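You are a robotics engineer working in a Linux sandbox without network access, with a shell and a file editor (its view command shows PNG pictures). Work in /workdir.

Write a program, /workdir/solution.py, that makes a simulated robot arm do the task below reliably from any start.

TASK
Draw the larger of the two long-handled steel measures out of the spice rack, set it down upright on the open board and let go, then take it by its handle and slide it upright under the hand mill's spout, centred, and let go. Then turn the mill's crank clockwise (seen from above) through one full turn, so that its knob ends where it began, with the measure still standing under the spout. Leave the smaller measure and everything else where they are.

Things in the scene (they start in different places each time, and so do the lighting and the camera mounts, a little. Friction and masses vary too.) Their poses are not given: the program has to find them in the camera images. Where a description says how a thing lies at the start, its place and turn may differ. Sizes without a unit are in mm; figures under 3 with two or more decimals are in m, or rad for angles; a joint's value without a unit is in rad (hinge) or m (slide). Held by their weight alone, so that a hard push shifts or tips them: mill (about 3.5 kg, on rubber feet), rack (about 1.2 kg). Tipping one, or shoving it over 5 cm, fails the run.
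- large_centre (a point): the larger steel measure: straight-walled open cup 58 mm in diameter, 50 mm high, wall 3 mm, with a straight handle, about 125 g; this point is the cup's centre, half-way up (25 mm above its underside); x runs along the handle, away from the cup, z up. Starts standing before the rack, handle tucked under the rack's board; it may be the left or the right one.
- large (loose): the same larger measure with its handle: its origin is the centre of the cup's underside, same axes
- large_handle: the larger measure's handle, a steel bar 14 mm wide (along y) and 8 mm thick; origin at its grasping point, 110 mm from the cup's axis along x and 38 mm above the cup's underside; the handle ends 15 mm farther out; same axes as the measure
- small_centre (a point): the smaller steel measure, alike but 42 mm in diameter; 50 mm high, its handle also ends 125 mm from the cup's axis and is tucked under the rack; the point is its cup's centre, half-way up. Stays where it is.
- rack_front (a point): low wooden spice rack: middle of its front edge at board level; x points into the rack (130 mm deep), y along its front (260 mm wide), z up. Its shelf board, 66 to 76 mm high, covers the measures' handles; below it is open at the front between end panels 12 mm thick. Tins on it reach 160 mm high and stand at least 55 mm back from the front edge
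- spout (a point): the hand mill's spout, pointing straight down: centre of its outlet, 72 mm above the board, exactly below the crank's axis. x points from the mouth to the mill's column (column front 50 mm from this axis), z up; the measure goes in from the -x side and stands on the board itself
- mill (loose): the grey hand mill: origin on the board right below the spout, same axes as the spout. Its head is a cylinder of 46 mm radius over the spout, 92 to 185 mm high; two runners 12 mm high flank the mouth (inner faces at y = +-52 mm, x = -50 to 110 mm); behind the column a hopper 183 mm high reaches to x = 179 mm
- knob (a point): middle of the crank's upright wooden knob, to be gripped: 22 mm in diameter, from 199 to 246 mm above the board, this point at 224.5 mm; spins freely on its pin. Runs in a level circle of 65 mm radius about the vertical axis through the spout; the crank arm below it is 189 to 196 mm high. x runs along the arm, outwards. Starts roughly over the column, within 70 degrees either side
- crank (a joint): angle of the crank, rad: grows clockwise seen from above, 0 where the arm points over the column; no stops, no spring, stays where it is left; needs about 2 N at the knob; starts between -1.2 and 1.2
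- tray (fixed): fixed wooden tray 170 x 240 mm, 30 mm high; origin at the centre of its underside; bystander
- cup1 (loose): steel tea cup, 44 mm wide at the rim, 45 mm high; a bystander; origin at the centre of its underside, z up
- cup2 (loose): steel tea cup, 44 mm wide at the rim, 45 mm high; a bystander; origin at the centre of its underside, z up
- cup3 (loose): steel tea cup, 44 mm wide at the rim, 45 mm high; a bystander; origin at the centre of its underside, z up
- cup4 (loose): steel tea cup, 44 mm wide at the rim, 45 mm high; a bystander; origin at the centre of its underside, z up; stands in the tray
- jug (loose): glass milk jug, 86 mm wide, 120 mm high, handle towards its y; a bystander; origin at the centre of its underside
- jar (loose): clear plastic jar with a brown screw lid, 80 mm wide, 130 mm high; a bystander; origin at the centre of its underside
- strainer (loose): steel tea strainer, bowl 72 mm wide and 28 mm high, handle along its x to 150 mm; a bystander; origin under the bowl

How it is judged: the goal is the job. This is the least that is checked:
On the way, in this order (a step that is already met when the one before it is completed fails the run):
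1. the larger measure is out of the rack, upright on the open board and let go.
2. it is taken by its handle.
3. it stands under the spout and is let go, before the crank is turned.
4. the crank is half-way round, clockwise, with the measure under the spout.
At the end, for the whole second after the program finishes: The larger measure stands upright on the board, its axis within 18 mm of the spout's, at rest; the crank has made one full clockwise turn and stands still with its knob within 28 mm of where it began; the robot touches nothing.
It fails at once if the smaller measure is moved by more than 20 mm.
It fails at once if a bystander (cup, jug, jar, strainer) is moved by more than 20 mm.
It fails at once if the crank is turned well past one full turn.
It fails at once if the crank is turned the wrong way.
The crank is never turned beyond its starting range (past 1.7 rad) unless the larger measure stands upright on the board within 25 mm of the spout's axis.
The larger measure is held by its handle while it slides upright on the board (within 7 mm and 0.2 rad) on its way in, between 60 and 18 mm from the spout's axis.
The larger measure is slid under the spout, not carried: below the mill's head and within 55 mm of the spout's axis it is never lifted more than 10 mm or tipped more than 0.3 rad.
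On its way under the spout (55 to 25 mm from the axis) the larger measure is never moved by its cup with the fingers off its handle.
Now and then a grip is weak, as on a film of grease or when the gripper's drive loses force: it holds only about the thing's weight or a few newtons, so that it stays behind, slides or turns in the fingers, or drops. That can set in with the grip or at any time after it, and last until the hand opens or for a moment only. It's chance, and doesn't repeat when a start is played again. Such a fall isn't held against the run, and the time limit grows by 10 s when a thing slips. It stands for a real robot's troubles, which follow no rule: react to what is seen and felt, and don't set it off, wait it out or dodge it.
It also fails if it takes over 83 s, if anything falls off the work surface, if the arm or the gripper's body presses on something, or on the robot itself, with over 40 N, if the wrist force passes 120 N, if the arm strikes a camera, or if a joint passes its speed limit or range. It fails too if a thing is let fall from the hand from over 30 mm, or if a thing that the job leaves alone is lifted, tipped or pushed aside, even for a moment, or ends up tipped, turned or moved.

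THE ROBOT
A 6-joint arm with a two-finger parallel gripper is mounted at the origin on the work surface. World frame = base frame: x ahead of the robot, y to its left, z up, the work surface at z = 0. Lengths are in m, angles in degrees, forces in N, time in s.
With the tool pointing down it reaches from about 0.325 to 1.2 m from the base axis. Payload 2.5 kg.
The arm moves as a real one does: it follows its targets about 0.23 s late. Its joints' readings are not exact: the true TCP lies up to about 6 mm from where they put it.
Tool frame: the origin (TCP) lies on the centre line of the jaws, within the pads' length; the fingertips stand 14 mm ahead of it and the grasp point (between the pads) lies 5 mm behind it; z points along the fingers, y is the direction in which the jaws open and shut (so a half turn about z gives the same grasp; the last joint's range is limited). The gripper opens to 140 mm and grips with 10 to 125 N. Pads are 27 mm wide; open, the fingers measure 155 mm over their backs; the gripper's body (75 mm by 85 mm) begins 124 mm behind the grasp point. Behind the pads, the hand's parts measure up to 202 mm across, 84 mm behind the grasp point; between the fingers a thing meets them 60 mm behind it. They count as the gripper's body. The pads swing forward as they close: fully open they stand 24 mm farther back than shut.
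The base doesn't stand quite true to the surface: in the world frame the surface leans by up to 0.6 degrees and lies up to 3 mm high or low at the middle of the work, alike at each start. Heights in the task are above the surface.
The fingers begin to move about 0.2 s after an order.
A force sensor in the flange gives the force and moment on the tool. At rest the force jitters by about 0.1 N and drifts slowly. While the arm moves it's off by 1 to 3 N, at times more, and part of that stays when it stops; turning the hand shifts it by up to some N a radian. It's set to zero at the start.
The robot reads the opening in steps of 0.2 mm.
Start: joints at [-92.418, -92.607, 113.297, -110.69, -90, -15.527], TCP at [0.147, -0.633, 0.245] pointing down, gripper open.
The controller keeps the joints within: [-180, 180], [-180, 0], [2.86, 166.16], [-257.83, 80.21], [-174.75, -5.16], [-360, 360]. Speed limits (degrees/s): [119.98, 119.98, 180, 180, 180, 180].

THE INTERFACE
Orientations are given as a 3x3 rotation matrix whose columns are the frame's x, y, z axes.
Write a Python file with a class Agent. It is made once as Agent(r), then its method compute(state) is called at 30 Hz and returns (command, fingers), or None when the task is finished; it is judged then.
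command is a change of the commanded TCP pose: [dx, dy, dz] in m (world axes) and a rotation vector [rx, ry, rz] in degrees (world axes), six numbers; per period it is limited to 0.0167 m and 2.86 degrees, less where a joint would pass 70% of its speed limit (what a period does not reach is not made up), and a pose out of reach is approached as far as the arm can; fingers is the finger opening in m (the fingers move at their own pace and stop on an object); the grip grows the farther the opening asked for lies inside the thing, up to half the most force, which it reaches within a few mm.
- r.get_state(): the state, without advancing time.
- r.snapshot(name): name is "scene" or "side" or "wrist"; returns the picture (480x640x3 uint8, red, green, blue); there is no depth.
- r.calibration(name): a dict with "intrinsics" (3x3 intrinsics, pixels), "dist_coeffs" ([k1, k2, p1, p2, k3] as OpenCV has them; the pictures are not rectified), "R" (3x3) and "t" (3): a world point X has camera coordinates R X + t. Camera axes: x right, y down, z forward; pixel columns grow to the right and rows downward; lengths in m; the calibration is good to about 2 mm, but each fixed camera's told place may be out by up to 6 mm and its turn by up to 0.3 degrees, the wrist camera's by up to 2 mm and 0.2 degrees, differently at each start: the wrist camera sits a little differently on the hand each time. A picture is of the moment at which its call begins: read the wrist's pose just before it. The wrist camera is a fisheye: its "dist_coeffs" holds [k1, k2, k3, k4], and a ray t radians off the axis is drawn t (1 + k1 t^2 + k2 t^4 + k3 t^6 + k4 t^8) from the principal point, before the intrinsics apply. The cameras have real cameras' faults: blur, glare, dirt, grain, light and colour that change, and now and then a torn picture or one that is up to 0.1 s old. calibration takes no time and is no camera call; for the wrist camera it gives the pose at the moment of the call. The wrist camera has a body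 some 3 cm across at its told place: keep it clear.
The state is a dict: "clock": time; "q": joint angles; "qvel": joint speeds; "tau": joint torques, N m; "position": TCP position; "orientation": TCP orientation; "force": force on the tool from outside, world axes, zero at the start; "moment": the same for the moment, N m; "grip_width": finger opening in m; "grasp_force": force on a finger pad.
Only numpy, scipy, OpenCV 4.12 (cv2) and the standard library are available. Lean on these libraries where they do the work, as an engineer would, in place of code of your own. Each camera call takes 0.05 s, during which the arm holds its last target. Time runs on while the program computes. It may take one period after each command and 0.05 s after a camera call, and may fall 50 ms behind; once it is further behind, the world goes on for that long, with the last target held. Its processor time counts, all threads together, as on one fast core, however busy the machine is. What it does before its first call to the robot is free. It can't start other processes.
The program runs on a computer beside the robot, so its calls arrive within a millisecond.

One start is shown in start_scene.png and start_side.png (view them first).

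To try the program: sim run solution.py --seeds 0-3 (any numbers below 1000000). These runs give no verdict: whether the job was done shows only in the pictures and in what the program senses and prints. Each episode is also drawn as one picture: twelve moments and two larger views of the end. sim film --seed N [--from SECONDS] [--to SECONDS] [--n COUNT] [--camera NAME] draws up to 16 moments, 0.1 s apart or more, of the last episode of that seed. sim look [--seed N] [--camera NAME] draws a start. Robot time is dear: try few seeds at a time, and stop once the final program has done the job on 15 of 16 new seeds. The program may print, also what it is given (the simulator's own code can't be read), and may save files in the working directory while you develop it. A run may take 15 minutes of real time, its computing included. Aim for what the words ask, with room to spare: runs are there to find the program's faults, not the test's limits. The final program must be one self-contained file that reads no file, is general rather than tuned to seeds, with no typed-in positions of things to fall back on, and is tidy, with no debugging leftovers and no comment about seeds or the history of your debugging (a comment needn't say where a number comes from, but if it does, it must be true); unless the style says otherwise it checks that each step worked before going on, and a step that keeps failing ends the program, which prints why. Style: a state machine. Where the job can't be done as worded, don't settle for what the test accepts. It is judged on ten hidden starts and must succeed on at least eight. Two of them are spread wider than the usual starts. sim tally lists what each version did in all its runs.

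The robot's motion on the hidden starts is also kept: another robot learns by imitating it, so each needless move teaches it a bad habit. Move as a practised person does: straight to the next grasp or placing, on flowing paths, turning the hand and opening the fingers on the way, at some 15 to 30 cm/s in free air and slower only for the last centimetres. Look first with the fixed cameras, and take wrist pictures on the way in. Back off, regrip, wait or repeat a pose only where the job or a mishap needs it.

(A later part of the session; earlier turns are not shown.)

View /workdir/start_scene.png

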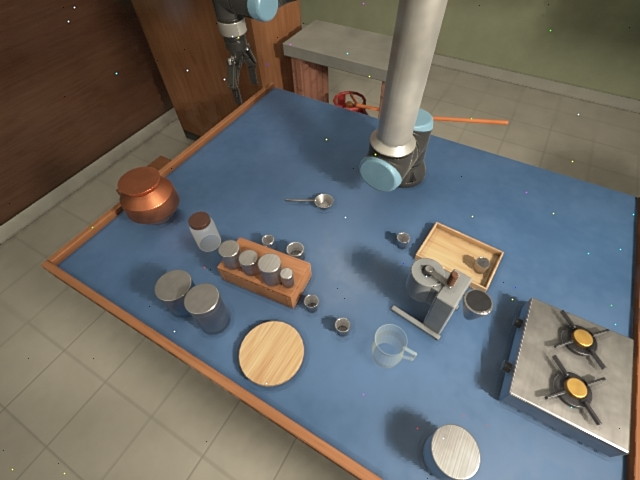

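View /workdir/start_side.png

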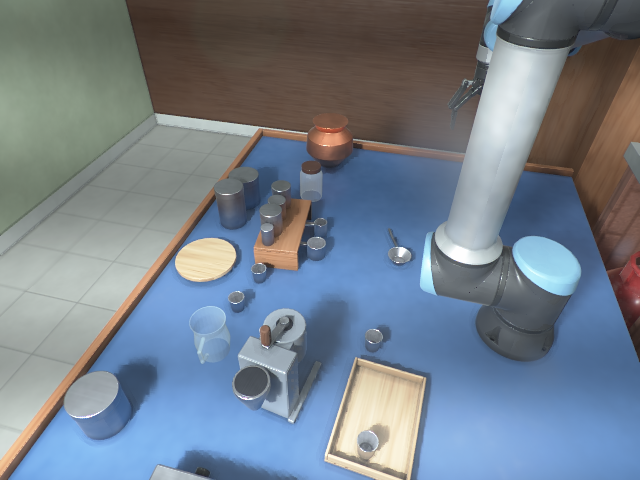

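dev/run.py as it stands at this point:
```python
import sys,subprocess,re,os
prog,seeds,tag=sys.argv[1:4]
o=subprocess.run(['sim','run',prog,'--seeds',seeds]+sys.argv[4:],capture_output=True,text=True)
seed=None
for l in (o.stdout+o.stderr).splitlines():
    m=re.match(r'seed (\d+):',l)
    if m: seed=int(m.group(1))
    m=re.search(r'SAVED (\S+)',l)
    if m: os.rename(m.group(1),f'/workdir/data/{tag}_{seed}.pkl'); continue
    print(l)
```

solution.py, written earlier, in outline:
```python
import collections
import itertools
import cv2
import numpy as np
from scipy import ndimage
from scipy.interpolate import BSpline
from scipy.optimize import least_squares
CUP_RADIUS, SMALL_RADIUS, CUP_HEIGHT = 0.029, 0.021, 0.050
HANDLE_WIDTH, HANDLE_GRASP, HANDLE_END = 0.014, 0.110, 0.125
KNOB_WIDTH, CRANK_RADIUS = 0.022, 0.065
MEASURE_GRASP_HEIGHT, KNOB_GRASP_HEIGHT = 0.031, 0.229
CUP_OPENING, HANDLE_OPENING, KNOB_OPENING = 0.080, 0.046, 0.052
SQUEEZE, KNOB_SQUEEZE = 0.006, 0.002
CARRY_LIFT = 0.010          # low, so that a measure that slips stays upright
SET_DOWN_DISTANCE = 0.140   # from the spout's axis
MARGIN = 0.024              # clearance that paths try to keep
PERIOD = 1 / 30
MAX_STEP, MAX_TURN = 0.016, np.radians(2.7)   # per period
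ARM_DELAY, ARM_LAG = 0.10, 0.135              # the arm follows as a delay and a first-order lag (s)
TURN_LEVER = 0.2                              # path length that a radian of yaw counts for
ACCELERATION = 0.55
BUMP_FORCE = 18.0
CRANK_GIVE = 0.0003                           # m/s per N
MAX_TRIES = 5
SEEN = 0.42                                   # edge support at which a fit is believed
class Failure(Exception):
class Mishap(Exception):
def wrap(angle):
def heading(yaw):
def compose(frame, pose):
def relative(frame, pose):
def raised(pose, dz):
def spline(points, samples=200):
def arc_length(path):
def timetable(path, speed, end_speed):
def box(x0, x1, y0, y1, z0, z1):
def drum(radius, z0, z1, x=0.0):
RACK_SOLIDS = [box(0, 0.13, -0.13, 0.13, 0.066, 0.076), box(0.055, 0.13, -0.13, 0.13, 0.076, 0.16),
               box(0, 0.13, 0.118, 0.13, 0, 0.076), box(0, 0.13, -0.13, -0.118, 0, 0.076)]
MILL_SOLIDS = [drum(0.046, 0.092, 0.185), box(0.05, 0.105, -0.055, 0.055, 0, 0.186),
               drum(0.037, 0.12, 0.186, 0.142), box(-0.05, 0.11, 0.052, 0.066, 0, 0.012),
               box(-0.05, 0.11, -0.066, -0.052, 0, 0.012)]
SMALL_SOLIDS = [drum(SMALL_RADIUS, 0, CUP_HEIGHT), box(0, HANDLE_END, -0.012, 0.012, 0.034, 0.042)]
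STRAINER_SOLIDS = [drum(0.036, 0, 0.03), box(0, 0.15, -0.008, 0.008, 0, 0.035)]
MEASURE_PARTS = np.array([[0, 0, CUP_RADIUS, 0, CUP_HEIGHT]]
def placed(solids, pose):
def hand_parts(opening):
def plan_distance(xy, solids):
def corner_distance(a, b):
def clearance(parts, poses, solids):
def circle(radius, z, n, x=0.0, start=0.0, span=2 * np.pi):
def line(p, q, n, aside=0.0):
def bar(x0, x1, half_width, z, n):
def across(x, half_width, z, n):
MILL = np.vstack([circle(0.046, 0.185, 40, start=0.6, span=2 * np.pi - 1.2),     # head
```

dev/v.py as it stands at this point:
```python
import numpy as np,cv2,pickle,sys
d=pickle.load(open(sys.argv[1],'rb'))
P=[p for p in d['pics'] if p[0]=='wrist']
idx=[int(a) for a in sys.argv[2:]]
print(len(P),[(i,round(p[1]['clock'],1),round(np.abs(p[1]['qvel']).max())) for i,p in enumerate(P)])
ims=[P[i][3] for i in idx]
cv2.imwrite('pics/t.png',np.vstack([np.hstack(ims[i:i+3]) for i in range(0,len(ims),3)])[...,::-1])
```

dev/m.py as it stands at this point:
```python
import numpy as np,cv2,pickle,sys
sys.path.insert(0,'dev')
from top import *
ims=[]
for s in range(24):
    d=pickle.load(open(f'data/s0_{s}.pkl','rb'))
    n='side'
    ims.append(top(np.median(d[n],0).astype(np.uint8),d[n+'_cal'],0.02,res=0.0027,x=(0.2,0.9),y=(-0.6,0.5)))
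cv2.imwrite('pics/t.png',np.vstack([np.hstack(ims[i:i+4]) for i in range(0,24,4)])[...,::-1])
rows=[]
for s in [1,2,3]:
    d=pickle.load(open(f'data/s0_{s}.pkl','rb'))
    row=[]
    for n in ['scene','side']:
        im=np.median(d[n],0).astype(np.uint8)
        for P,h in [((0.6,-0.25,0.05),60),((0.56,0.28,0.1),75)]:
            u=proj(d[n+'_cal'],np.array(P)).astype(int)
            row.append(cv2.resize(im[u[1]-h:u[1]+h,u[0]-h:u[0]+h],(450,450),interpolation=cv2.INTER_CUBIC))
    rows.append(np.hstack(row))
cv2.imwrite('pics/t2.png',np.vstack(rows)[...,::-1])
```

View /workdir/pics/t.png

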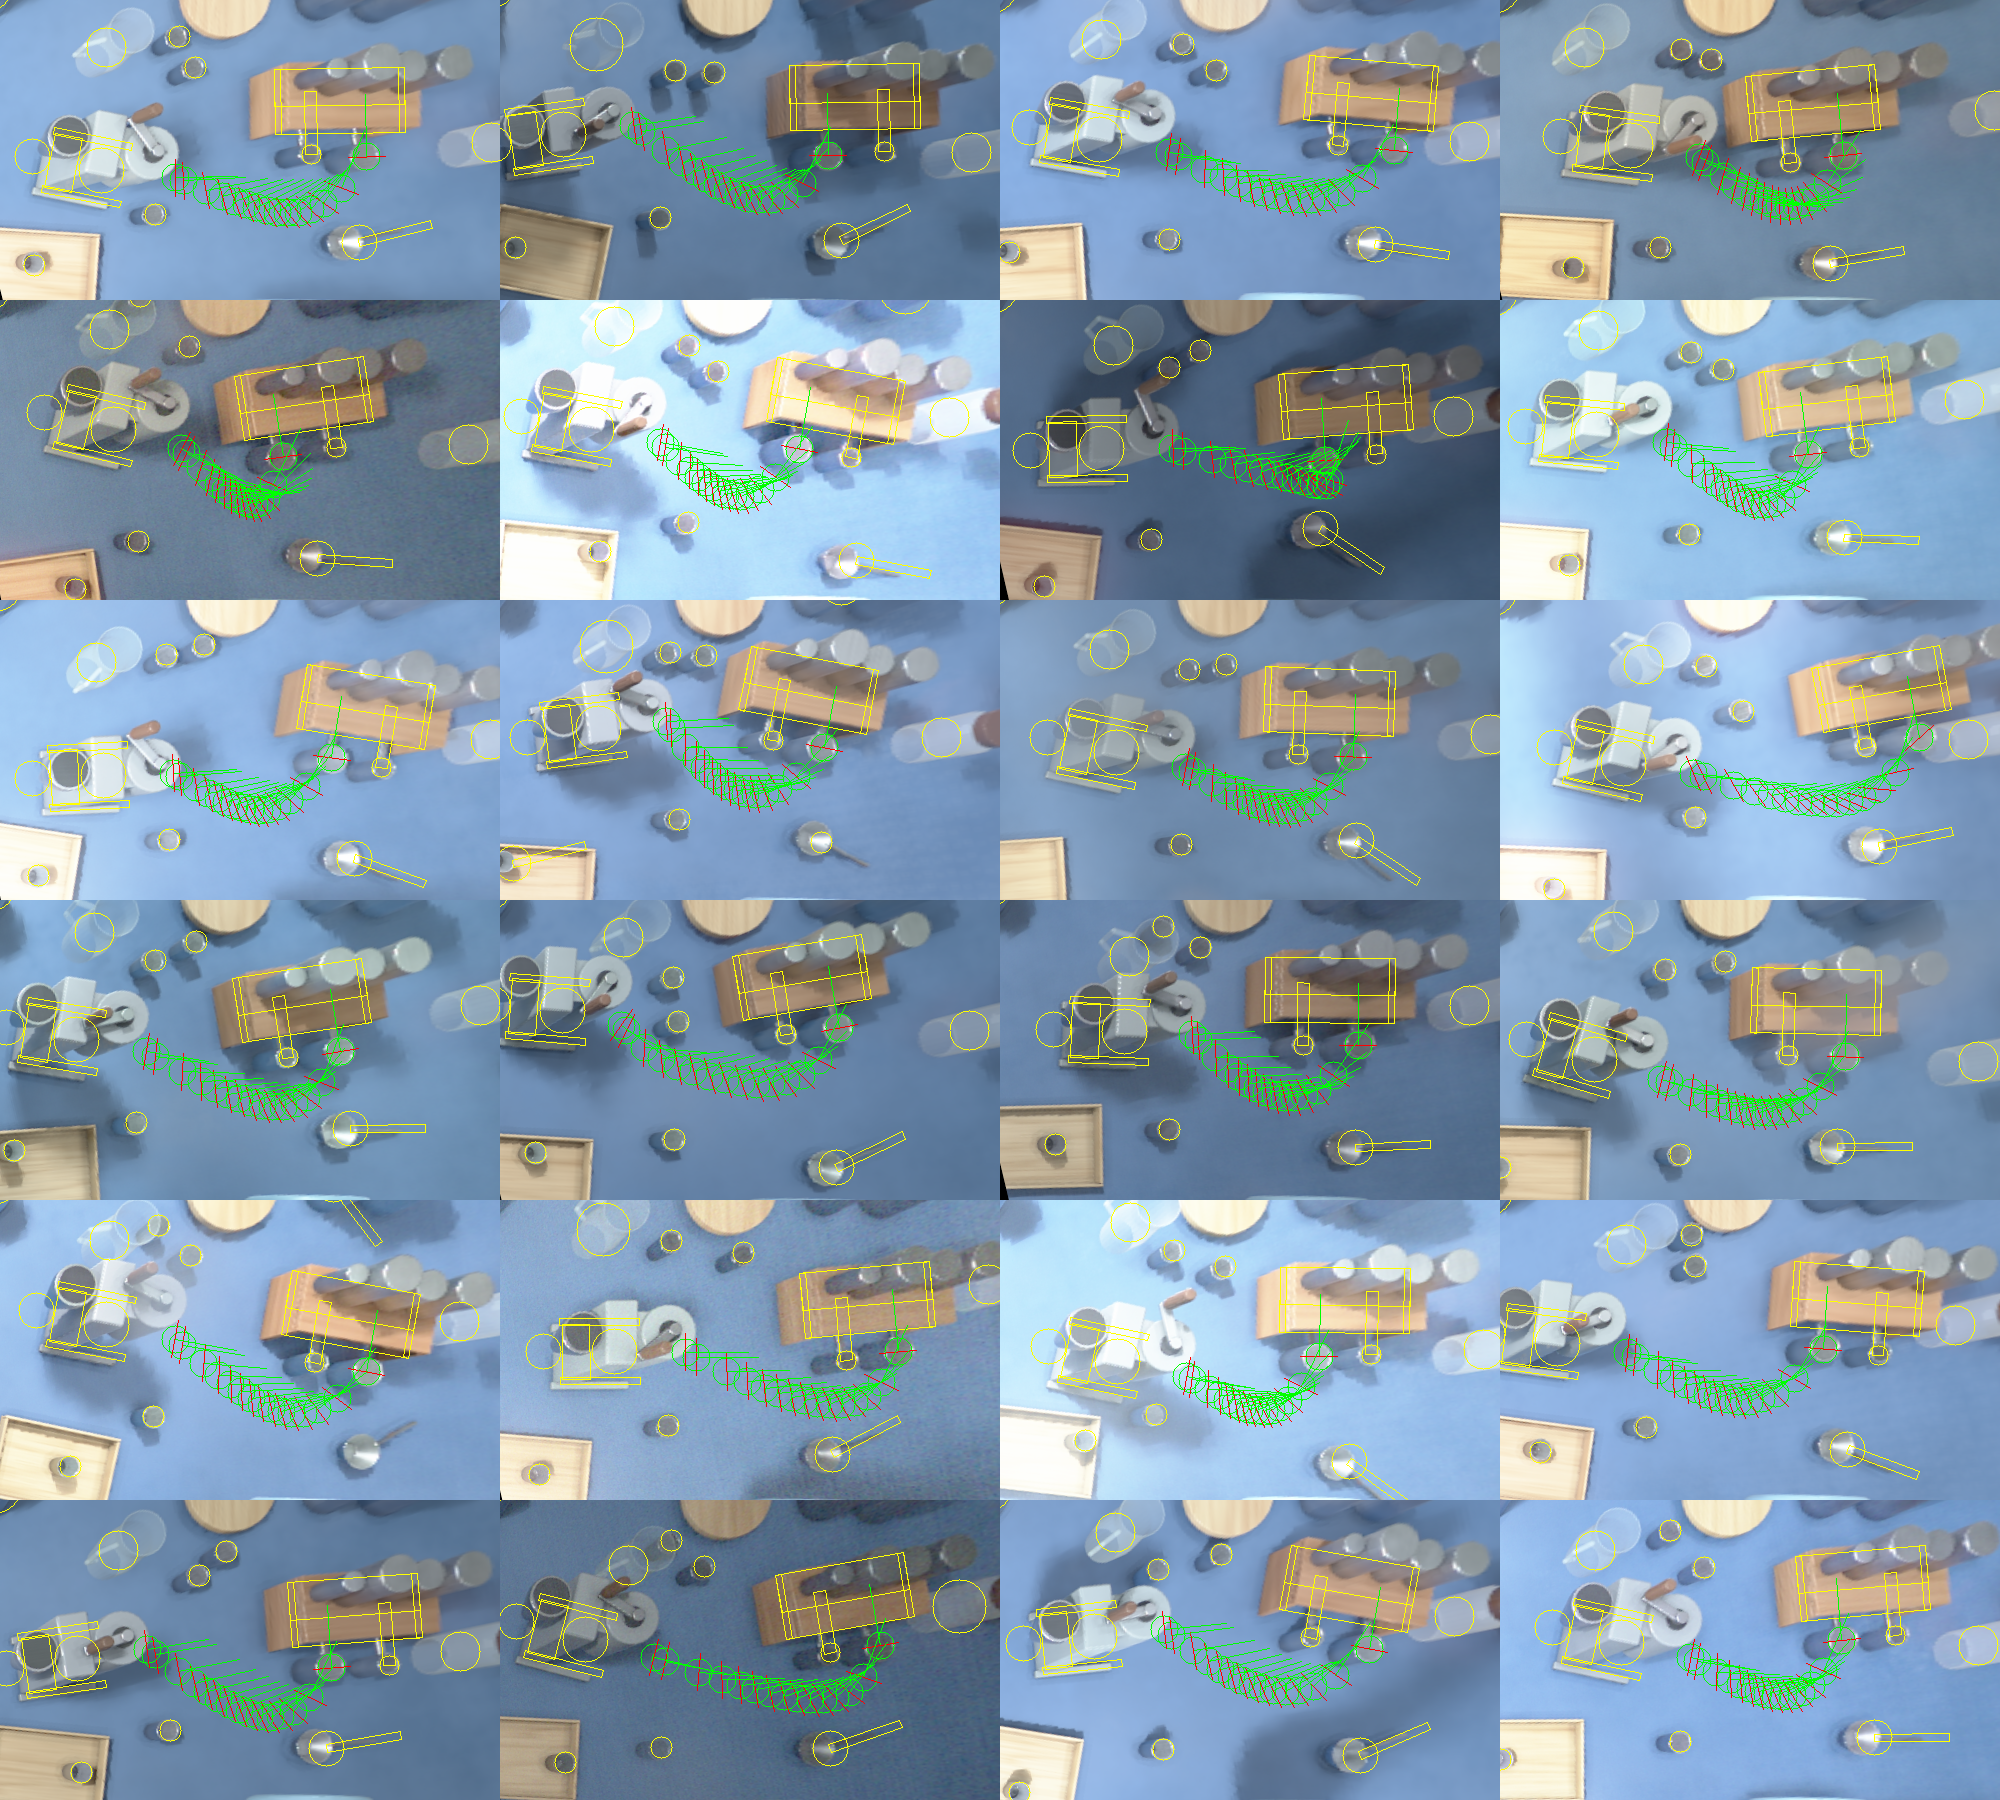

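```bash
cd /workdir; cat > dev/t2.py <<'E'
import sys,pickle; sys.path.insert(0,'.')
from solution import *
R=pickle.load(open('data/layouts.pkl','rb'))
for s in range(24):
    d=pickle.load(open(f'data/s0_{s}.pkl','rb'))
    V=[View(np.mean(d[n][:2],0),d[n+'_cal']) for n in ['scene','side']]
    mill,rack,L,Sm,by=R[s]
    known=np.vstack([placed(RACK_SOLIDS,rack),placed(SMALL_SOLIDS,Sm),placed(MILL_SOLIDS,mill),placed([drum(.029,0,.05)],L)])
    print(s,' '.join('(%.2f %.2f|%.2f %.2f)'%(*b[:2],r,sweep(V,STRAINER_HANDLE,b,np.arange(0,6.28,.04),.003,known)[1]) for b,r in find_rings(V,.035,.028,4,known)))
E
python3 dev/t2.py; python3 dev/mk.py; python3 dev/run.py dev/dbg.py 2 r1
```

```text
0 (0.36 -0.27|0.66 0.71) (0.32 0.37|0.44 0.21) (0.87 0.50|0.43 0.17) (0.85 0.47|0.42 0.31)
1 (0.37 -0.24|0.73 0.79) (0.85 0.47|0.46 0.26) (0.36 0.43|0.44 0.40) (0.42 0.13|0.43 0.40)
2 (0.37 -0.30|0.86 0.65) (0.56 -0.46|0.64 0.69) (0.35 0.41|0.52 0.67) (0.37 0.11|0.51 0.18)
3 (0.33 -0.21|0.81 0.62) (0.86 0.46|0.47 0.28) (0.36 0.13|0.47 0.24) (0.31 0.30|0.47 0.66)
4 (0.34 -0.19|0.59 0.58) (0.27 0.29|0.41 0.57) (0.37 0.17|0.40 0.59) (0.87 0.50|0.39 0.10)
5 (0.33 -0.26|0.66 0.52) (0.36 0.23|0.46 0.52) (0.34 0.24|0.46 0.37) (0.40 0.08|0.42 0.25)
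6 (0.39 -0.19|0.98 0.41) (0.86 0.47|0.45 0.29) (0.38 0.14|0.42 0.37) (0.95 -0.03|0.41 0.46)
7 (0.38 -0.24|0.76 0.79) (0.31 0.30|0.56 0.41) (0.66 -0.46|0.56 0.28) (0.86 0.47|0.45 0.38)
8 (0.34 -0.26|0.86 0.51) (0.56 -0.50|0.53 0.65) (0.85 0.47|0.49 0.48) (0.75 0.11|0.47 0.26)
9 (0.38 -0.21|0.76 0.49) (0.32 0.42|0.62 0.71) (0.40 0.07|0.51 0.27) (0.41 0.10|0.50 0.31)
10 (0.37 -0.27|0.72 0.48) (0.85 0.49|0.49 0.25) (0.37 0.09|0.42 0.17) (0.84 -0.05|0.41 0.47)
11 (0.36 -0.31|0.92 0.67) (0.87 0.50|0.51 0.22) (0.72 0.02|0.50 0.45) (0.63 -0.04|0.48 0.21)
12 (0.39 -0.25|1.02 0.73) (0.65 -0.49|0.53 0.40) (0.87 0.50|0.48 0.21) (0.59 -0.61|0.47 0.57)
13 (0.32 -0.23|0.92 0.96) (0.34 0.37|0.61 0.49) (0.53 -0.58|0.59 0.39) (0.60 0.09|0.57 0.23)
14 (0.36 -0.26|0.68 0.39) (0.36 0.34|0.56 0.35) (0.39 0.11|0.50 0.25) (0.79 0.12|0.50 0.51)
15 (0.36 -0.23|0.97 0.53) (0.70 0.12|0.51 0.26) (0.34 0.09|0.49 0.28) (0.85 0.47|0.47 0.29)
16 (0.32 0.32|0.52 0.29) (0.89 -0.21|0.46 0.49) (0.78 0.24|0.46 0.17) (0.86 0.47|0.46 0.15)
17 (0.70 -0.51|0.62 0.20) (0.34 -0.22|0.62 0.66) (0.86 0.47|0.45 0.34) (0.30 0.36|0.39 0.33)
18 (0.33 -0.25|0.82 0.46) (0.71 0.00|0.46 0.39) (0.87 0.50|0.44 0.15) (0.37 0.27|0.39 0.43)
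19 (0.36 -0.25|0.79 0.71) (0.34 0.36|0.55 0.28) (0.39 0.15|0.54 0.36) (0.72 0.05|0.50 0.28)
20 (0.36 -0.20|0.88 0.78) (0.55 -0.44|0.61 0.68) (0.39 0.11|0.47 0.27) (0.31 0.28|0.44 0.61)
21 (0.36 -0.21|0.54 0.54) (0.33 0.31|0.49 0.40) (0.85 0.49|0.44 0.15) (0.67 -0.60|0.41 0.50)
22 (0.34 -0.27|0.90 0.91) (0.77 0.23|0.54 0.25) (0.87 0.50|0.46 0.19) (0.85 0.47|0.46 0.25)
23 (0.38 -0.30|0.87 0.63) (0.85 0.47|0.51 0.20) (0.57 -0.49|0.49 0.43) (0.37 0.09|0.46 0.21)
seed 2: ran (24.87 s, 1.26 s of it while the program computed)
  peaks (forces smoothed over 0.04 s; joint_speed as a share of its limit): {'wrist_N': 32.37, 'joint_speed': 0.39}
  printed:
    done: the measure is under the spout and the crank has made its turn
    reach_cup@0.0 draw_out@5.0 let_go_of_cup@9.6 reach_handle@9.9 slide_in@11.1 let_go_of_handle@13.5 reach_knob@13.8 turn_crank@16.5 let_go_of_knob@22.1 withdraw@22.4 None@23.4
    miss mm [-1.1  0.4] turn deg 360.1 side -1.0
seed 2 drawn, picture: /workdir/pics/film_32_2.png
1 run
```

View /workdir/pics/film_32_2.png

```bash
cd /workdir; python3 -c "import matplotlib" ; cat > dev/an.py <<'E'
import sys,pickle; sys.path.insert(0,'.')
from solution import *
import solution as S
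d=pickle.load(open(sys.argv[1],'rb')); T=d['ticks']
t=np.array([x[0]['clock'] for x in T]); P=np.array([x[0]['position'] for x in T]); F=np.array([x[0]['force'] for x in T]); C=np.array([x[1] for x in T])
W=np.array([[x[0]['grip_width']*1000,x[0]['grasp_force'],x[2]*1000] for x in T])
def plot(Y,lab,h=230,w=1800):
    im=np.full((h,w,3),255,np.uint8); lo,hi=np.min(Y),np.max(Y); X=(t/t[-1]*(w-60)+50)
    for k in range(int(t[-1])+1): x=int(k/t[-1]*(w-60)+50); im[:,x]=225; cv2.putText(im,str(k),(x,h-2),0,.35,(0,0,0))
    for v in np.linspace(lo,hi,5): y=int(h-15-(v-lo)/(hi-lo)*(h-30)); im[y]=225; cv2.putText(im,'%.3g'%v,(0,y),0,.4,(0,0,0))
    for y,c in zip(Y.T,[(0,0,255),(0,160,0),(255,0,0),(0,0,0)]): cv2.polylines(im,[np.c_[X,h-15-(y-lo)/(hi-lo)*(h-30)].astype(np.int32)],False,c,1)
    cv2.putText(im,lab,(60,12),0,.5,(0,0,0)); return im
V=np.gradient(P,t,axis=0)
cv2.imwrite('pics/t.png',np.vstack([plot(F,'force',330),plot(W,'width, grasp force, order'),plot(np.c_[V,np.linalg.norm(V,axis=1)],'vel'),plot(np.c_[P[:,2],C[:,2]],'z')]))
def draw(v,E,pose,solids,size=220):
    X=compose(pose,np.c_[E[:,:3],np.zeros(len(E))])[:,:3]; u=v.project(X); ok=v.visible(X,solids)
    c=(u.min(0)+u.max(0))/2; half=(u.max(0)-u.min(0)).max()*0.55+5
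    k=size/(2*half); M=np.array([[k,0,size/2-k*c[0]],[0,k,size/2-k*c[1]]])
    o=cv2.warpAffine(v.image.astype(np.uint8),M,(size,size),flags=cv2.INTER_CUBIC)
    for p,g in zip(u@M[:,:2].T+M[:,2],ok): o[np.clip(int(p[1]),0,size-1),np.clip(int(p[0]),0,size-1)]=(0,255,0) if g else (255,0,0)
    return o
ims=[]
for i,n,p,sc,p0,sol in d['fits']:
    _,st,c,im=d['pics'][i]; hand=np.r_[st['position'],np.arctan2(st['orientation'][1,0],st['orientation'][0,0])]
    if len(sys.argv)>2: print('%.2f'%st['clock'],n,np.round(p*[1000,1000,1000,57.3],1),'%.2f'%sc,np.round(relative(hand,p)*[1000,1000,1000,57.3],1))
    o=draw(View(im,c,st),getattr(S,n),p,sol); cv2.putText(o,'%.1f %.2f'%(st['clock'],sc),(2,12),0,.45,(255,255,0)); ims.append(o)
ims+=[ims[0]*0]*(-len(ims)%9)
cv2.imwrite('pics/t2.png',np.vstack([np.hstack(ims[i:i+9]) for i in range(0,len(ims),9)])[...,::-1])
E
python3 dev/an.py data/r1_2.pkl v
```

View /workdir/pics/t.png

View /workdir/pics/t2.png

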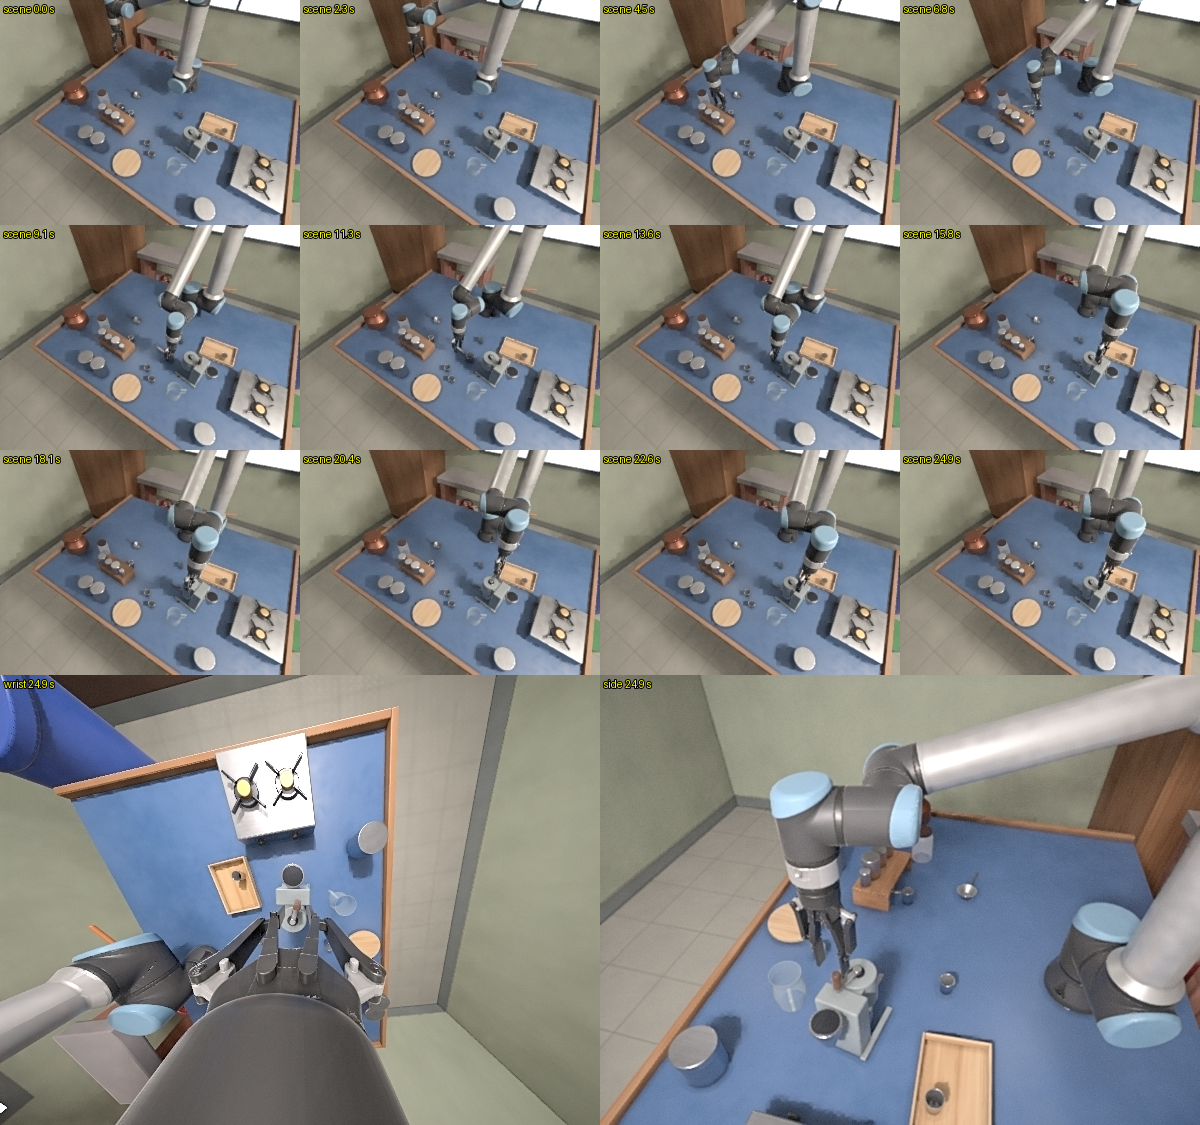

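```text
3.93 MEASURE [ 553.8 -344.8    0.    -5.1] 0.99 [ -32.9  -16.  -177.2  175.2]
4.05 MEASURE [ 552.8 -345.4    0.    -5.1] 1.01 [ -16.2   -4.3 -156.9  177.8]
4.17 MEASURE [ 552.6 -344.5    0.    -5.3] 1.04 [  -6.6    0.7 -132.5  178.9]
4.28 MEASURE [ 552.5 -344.8    0.    -5.7] 1.09 [  -1.7    2.2 -104.1  179.2]
4.40 MEASURE [ 552.2 -344.9    0.    -5.7] 1.01 [ 1.000e-01  1.900e+00 -7.860e+01  1.794e+02]
5.41 MEASURE [ 553.4 -344.8    0.    -6.2] 0.97 [ -0.4  -0.4 -31.5 179.5]
5.72 MEASURE [ 551.1 -342.6    1.4   -7.2] 0.95 [ -0.4  -0.4 -31.5 179.2]
5.94 MEASURE [ 542.4 -334.7    7.4  -10.5] 1.01 [  0.2  -0.2 -31.5 179.4]
6.16 MEASURE [ 523.3 -314.3    9.8  -18.6] 0.98 [  0.3  -0.3 -31.5 179.4]
6.38 MEASURE [ 501.7 -288.3    9.8  -29.7] 1.01 [ 1.000e-01 -7.000e-01 -3.150e+01  1.781e+02]
6.59 MEASURE [ 482.1 -261.1    9.8  -38.9] 1.03 [  0.4  -0.7 -31.5 178.6]
6.81 MEASURE [ 466.6 -230.6    9.8  -48.5] 1.00 [  0.4  -0.5 -31.5 178.6]
7.03 MEASURE [ 457.4 -196.1    9.7  -57.8] 1.01 [  0.3  -0.6 -31.5 178.4]
7.24 MEASURE [ 455.1 -158.9    9.6  -65.9] 1.05 [  0.3  -0.4 -31.5 178.5]
7.46 MEASURE [ 460.4 -118.8    9.5  -73. ] 1.11 [  0.3  -0.3 -31.5 178.6]
7.67 MEASURE [471.3 -78.    9.5 -79. ] 1.14 [  0.3  -0.2 -31.5 178.8]
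7.89 MEASURE [485.8 -37.4   9.5 -84.2] 1.13 [  0.3  -0.2 -31.5 178.9]
8.11 MEASURE [503.1   3.6   9.5 -89.1] 1.13 [ 1.000e-01 -2.000e-01 -3.150e+01  1.789e+02]
8.32 MEASURE [521.6  44.    9.4 -93.6] 1.11 [ -0.2  -0.2 -31.5 178.9]
8.54 MEASURE [537.   76.9   8.3 -97.3] 1.06 [ -0.2  -0.5 -31.5 178.5]
8.76 MEASURE [544.4  93.1   6.4 -98.8] 0.96 [ -0.3  -0.6 -31.5 178.8]
8.97 MEASURE [548.6 101.9   4.3 -99.9] 0.95 [ -0.3  -0.7 -31.5 178.5]
9.59 MILL [570.9 250.1   0.7  82.5] 0.95 [146.7   1.8 -30.3   1.2]
9.59 CRANK [570.9 250.1   0.7  48.4] 0.00 [146.7   1.8 -30.3 -32.8]
9.64 MILL [570.7 250.1   0.8  82.2] 0.96 [146.7   2.2 -30.3   0.9]
9.64 CRANK [570.7 250.1   0.8  48.4] 0.00 [146.7   2.2 -30.3 -32.8]
9.86 MEASURE [549.3 102.4   0.7 -99.6] 0.96 [ -2.2  -0.2 -30.3 179.2]
11.28 MILL [577.5 255.4   9.8  79.9] 1.51 [266.2  -2.7 -22.   -0.6]
11.28 CRANK [577.5 255.4   9.8  48.4] 0.00 [266.2  -2.7 -22.  -32.1]
11.56 MEASURE [550.5 105.8   0.8 -99.4] 1.20 [ 114.    -0.7  -31.  -179.9]
11.88 MEASURE [ 550.9  108.1    0.8 -459.4] 1.19 [ 114.    -0.7  -31.  -179.9]
12.09 MEASURE [ 553.6  125.6    0.9 -459.4] 1.15 [ 114.1   -0.7  -31.  -179.9]
12.31 MEASURE [ 557.8  153.1    0.9 -459.5] 1.03 [ 114.1   -0.8  -31.  -180. ]
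12.53 MEASURE [ 561.7  181.3    0.9 -459.3] 1.01 [ 114.2   -0.7  -31.  -179.8]
12.74 MEASURE [ 565.2  208.4    0.9 -459.1] 0.99 [ 113.7   -0.4  -31.  -179.6]
12.96 MEASURE [ 568.1  227.9    0.9 -459.4] 1.02 [ 112.    -0.8  -31.  -180. ]
13.18 MEASURE [ 568.5  240.3    0.9 -458.5] 0.95 [ 112.7    0.5  -31.  -179. ]
13.39 MEASURE [ 565.9  233.7    0.9 -457.7] 0.39 [  97.9    1.6  -31.  -178.2]
13.61 MILL [570.9 245.5   2.8  81.6] 0.83 [109.4  -1.4 -29.1   1.1]
13.61 CRANK [570.9 245.5   2.8  57.3] 0.06 [109.4  -1.4 -29.1 -23.2]
13.82 MEASURE [ 570.3  249.1    1.8 -459.2] 0.72 [ 112.9   -0.4  -30.  -179.7]
14.14 MILL [570.9 244.9   2.9  79.6] 0.81 [108.9  -1.7 -31.9  -0.9]
14.14 CRANK [570.9 244.9   2.9  66.4] 0.87 [108.9  -1.7 -31.9 -14.1]
14.36 MILL [570.9 246.8   2.3  80.5] 0.83 [110.5  -2.2 -50.7   0. ]
14.36 CRANK [570.9 246.8   2.3  67. ] 0.68 [110.5  -2.2 -50.7 -13.5]
14.57 MILL [570.9 247.    1.7  80.5] 0.77 [109.8  -4.  -94.   -0. ]
14.57 CRANK [570.9 247.    1.7  66. ] 1.29 [109.8  -4.  -94.  -14.5]
14.79 MILL [5.709e+02 2.472e+02 4.000e-01 8.170e+01] 0.78 [ 108.6   -4.3 -153.4    1.1]
14.79 CRANK [5.709e+02 2.472e+02 4.000e-01 6.600e+01] 1.20 [ 108.6   -4.3 -153.4  -14.6]
15.01 MILL [571.2 247.2   2.   81.4] 0.88 [ 104.1   -4.3 -209.7    0.9]
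15.01 CRANK [571.2 247.2   2.   66.5] 1.19 [ 104.1   -4.3 -209.7  -14. ]
15.22 MILL [5.708e+02 2.476e+02 5.000e-01 7.970e+01] 1.01 [  83.5   -1.1 -264.4   -0.8]
15.22 CRANK [5.708e+02 2.476e+02 5.000e-01 6.610e+01] 1.18 [  83.5   -1.1 -264.4  -14.4]
15.44 MILL [5.703e+02 2.479e+02 1.000e-01 7.990e+01] 1.05 [  33.6    5.3 -291.3   -0.7]
15.44 CRANK [5.703e+02 2.479e+02 1.000e-01 6.630e+01] 0.85 [  33.6    5.3 -291.3  -14.2]
15.66 MILL [569.8 248.1   2.5  79.9] 1.05 [ -22.2   12.3 -288.6   -0.7]
15.66 CRANK [569.8 248.1   2.5  66.6] 0.98 [ -22.2   12.3 -288.6  -13.9]
15.88 MILL [568.9 247.2   2.3  79.7] 1.24 [ -57.8   16.3 -263.9   -0.8]
15.88 CRANK [568.9 247.2   2.3  66.1] 0.70 [ -57.8   16.3 -263.9  -14.4]
16.09 MILL [568.9 247.    1.9  79.8] 1.23 [ -64.9   16.4 -244.5   -0.7]
16.09 CRANK [568.9 247.    1.9  66.2] 0.59 [ -64.9   16.4 -244.5  -14.3]
16.31 MILL [568.7 246.8   1.9  79.7] 1.24 [ -66.1   16.6 -232.7   -0.8]
16.31 CRANK [568.7 246.8   1.9  66. ] 0.69 [ -66.1   16.6 -232.7  -14.5]
22.39 MILL [568.7 247.1   2.8  79.6] 1.17 [ -65.9   15.6 -228.    -0.9]
22.39 CRANK [ 568.7  247.1    2.8 -293.9] 0.63 [ -65.9   15.6 -228.   -14.4]
22.44 MILL [568.7 247.    2.4  79.6] 1.19 [ -65.9   15.6 -228.3   -0.9]
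22.44 CRANK [ 568.7  247.     2.4 -293.9] 0.66 [ -65.9   15.6 -228.3  -14.4]
Traceback (most recent call last):
  File "<string>", line 1, in <module>
    import matplotlib
ModuleNotFoundError: No module named 'matplotlib'
```

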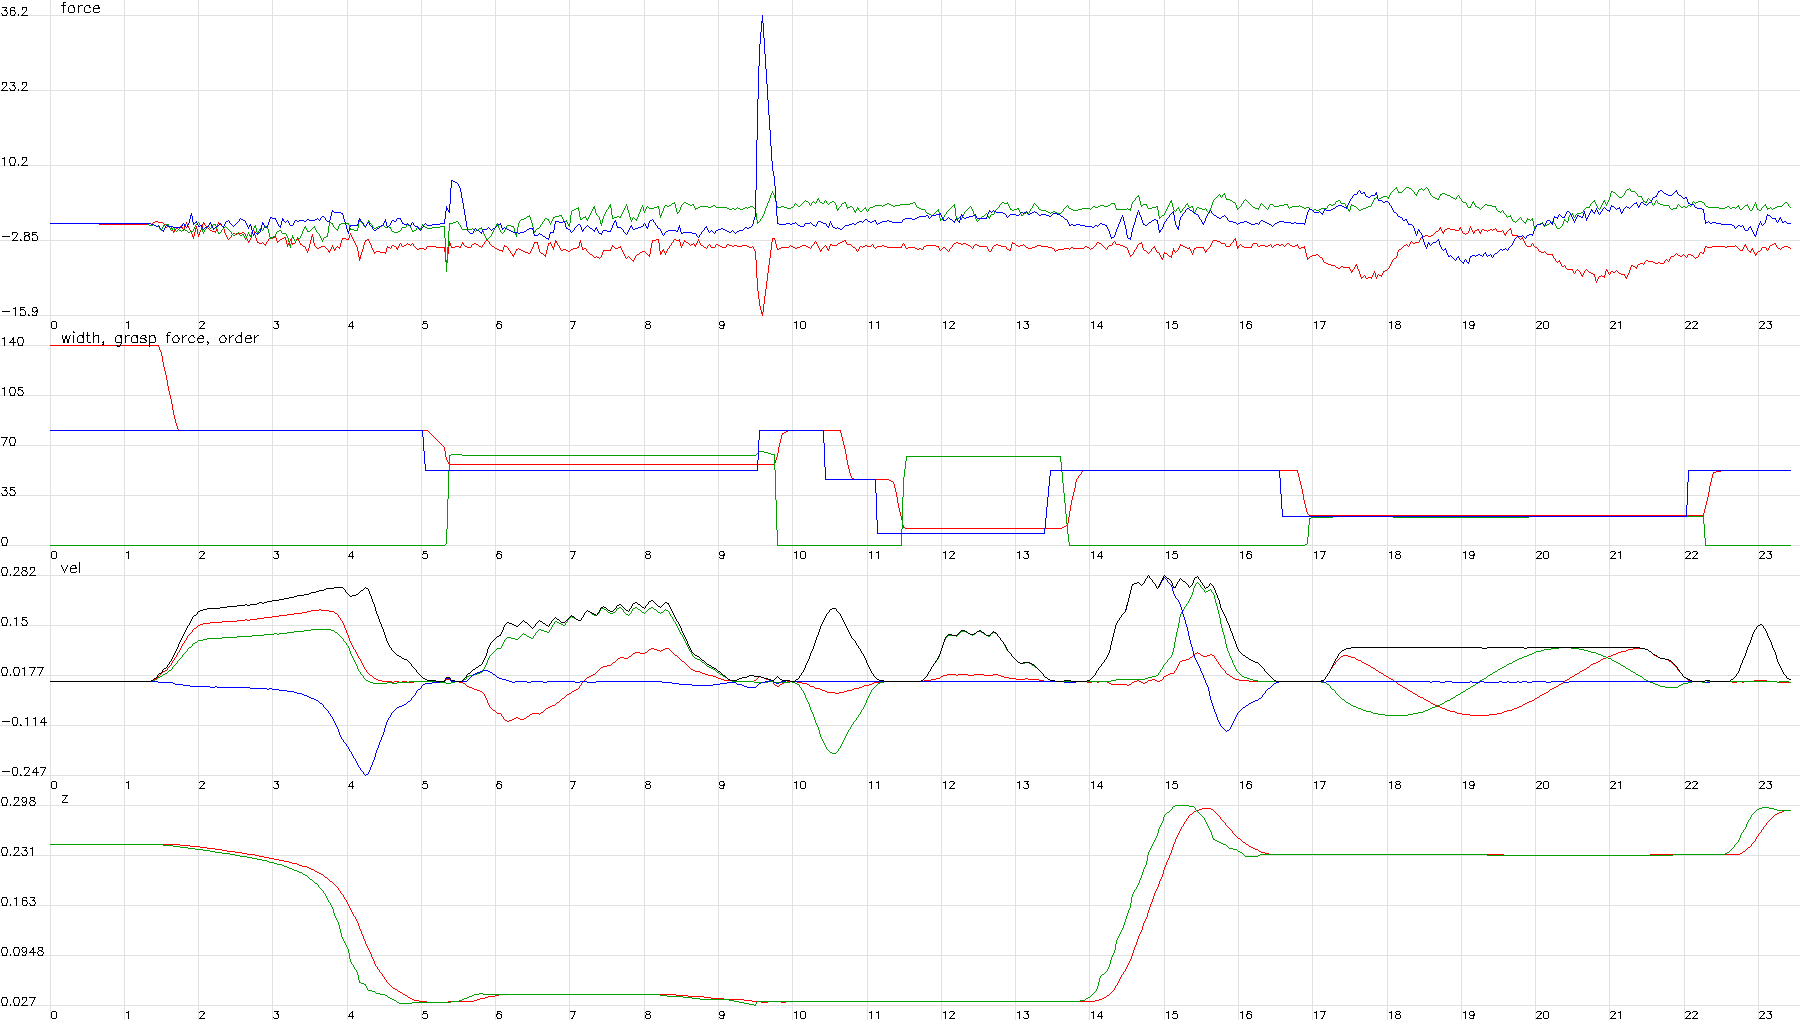

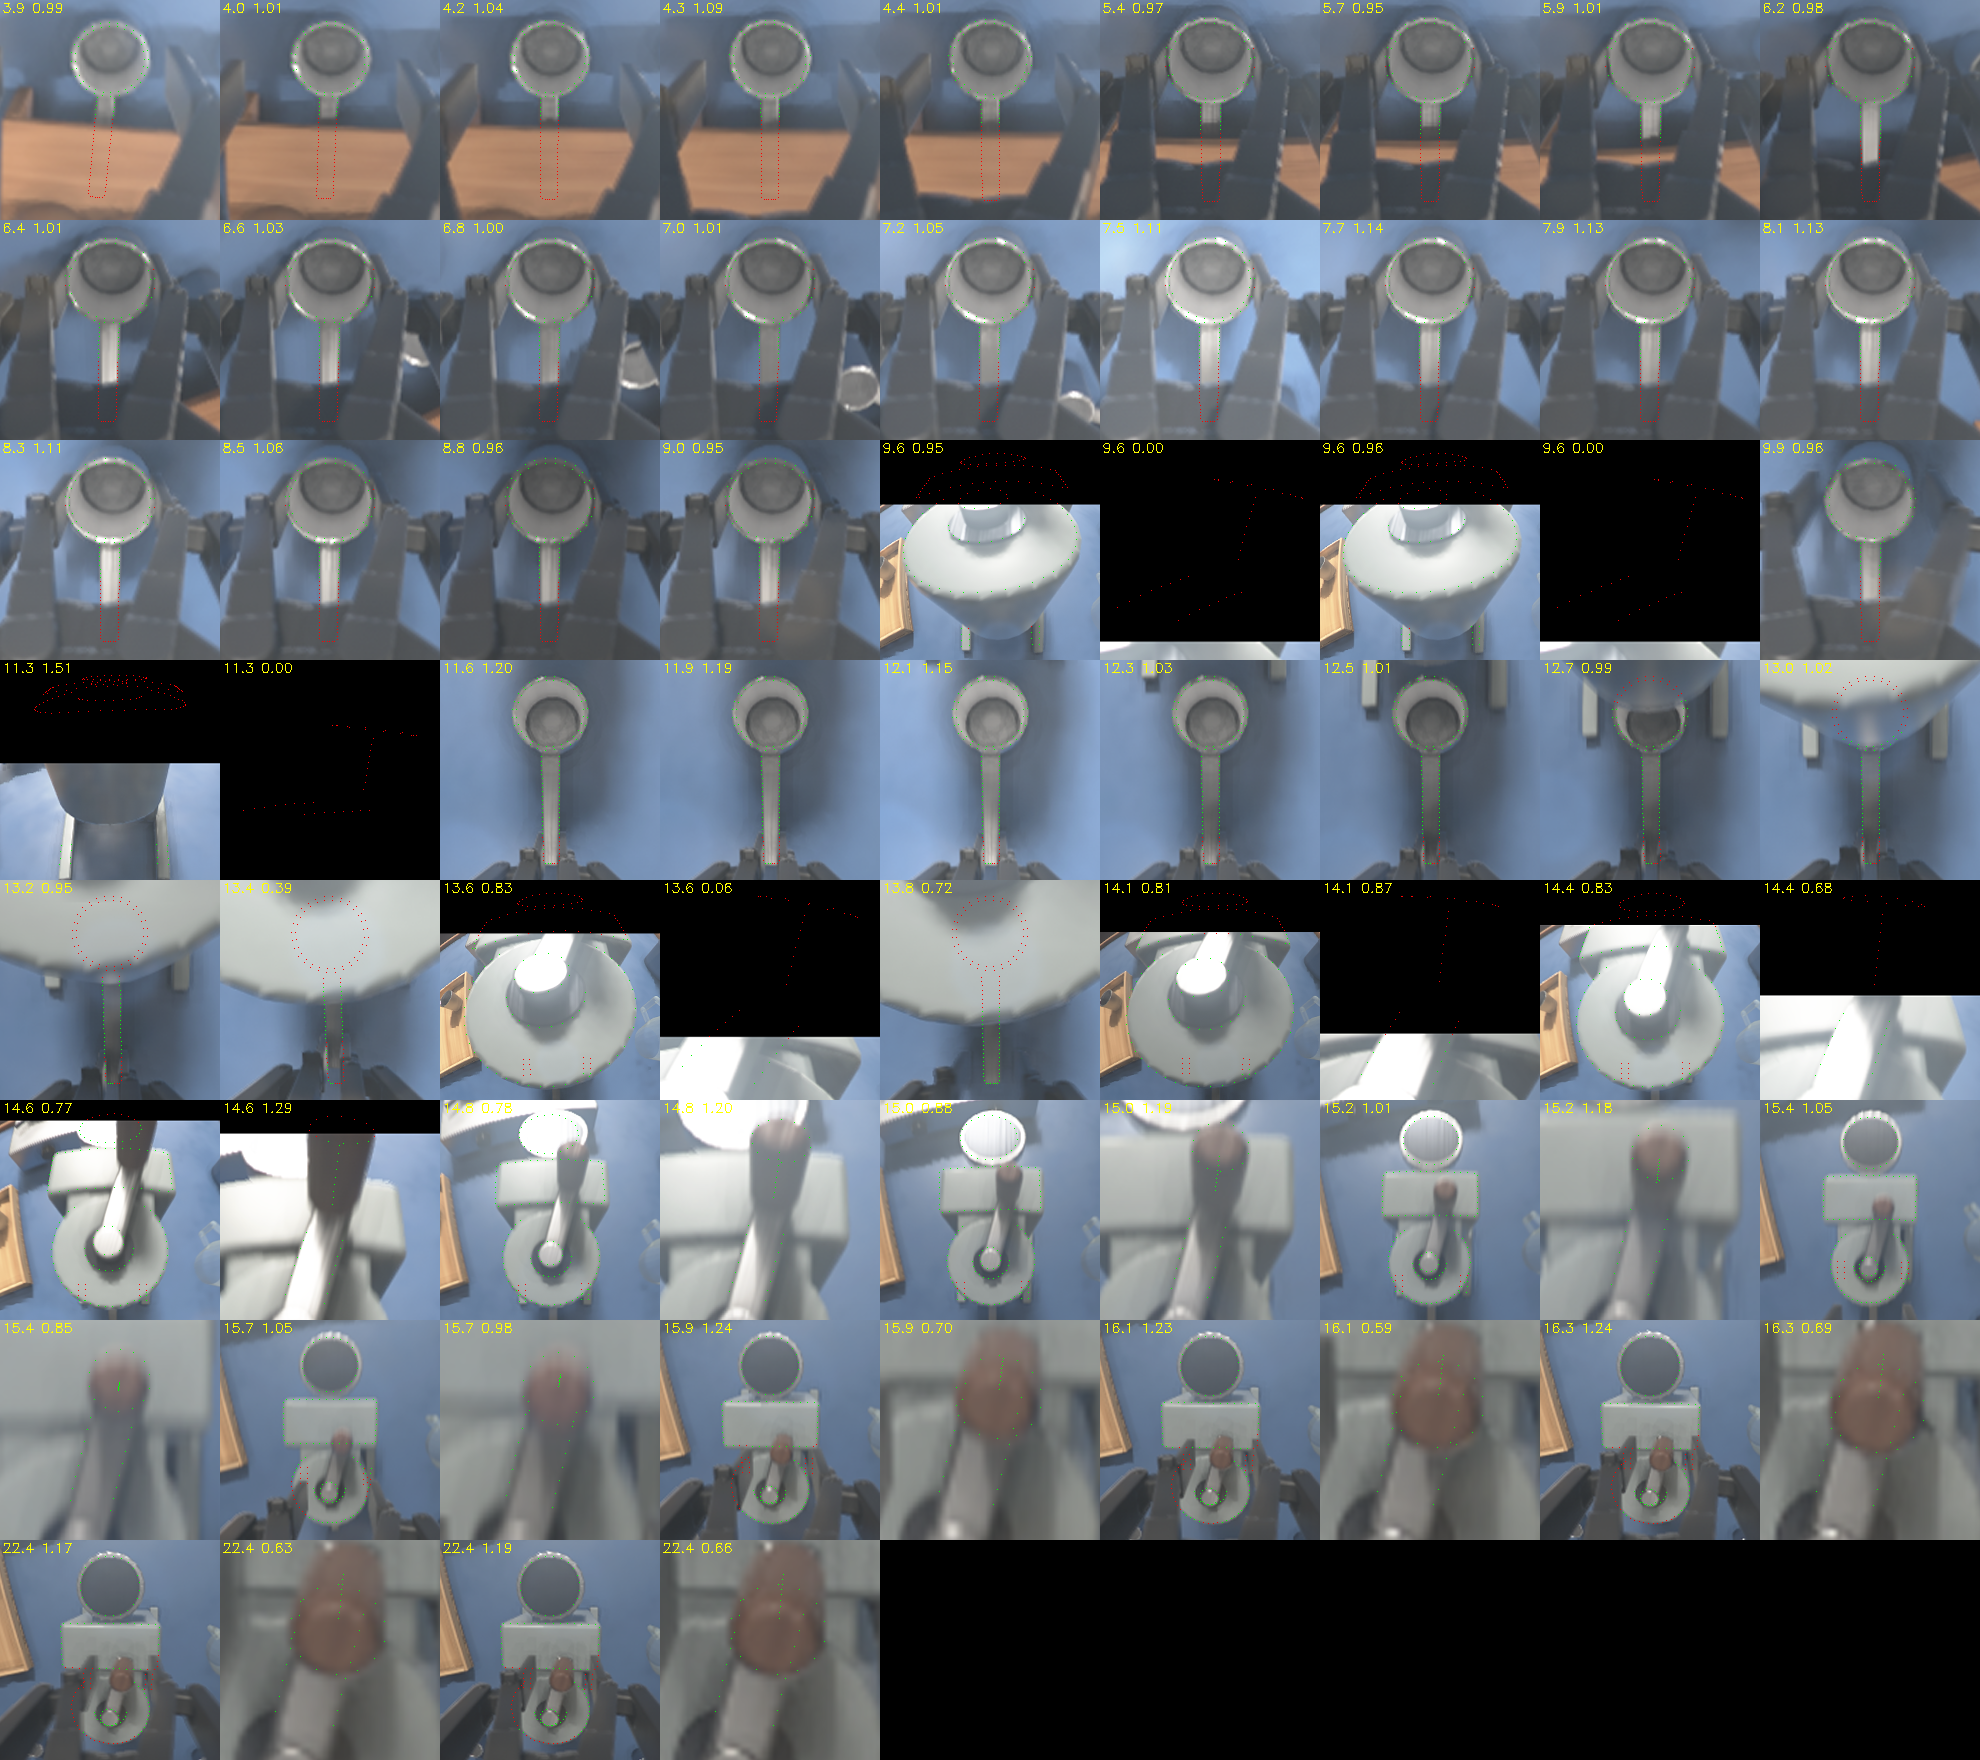

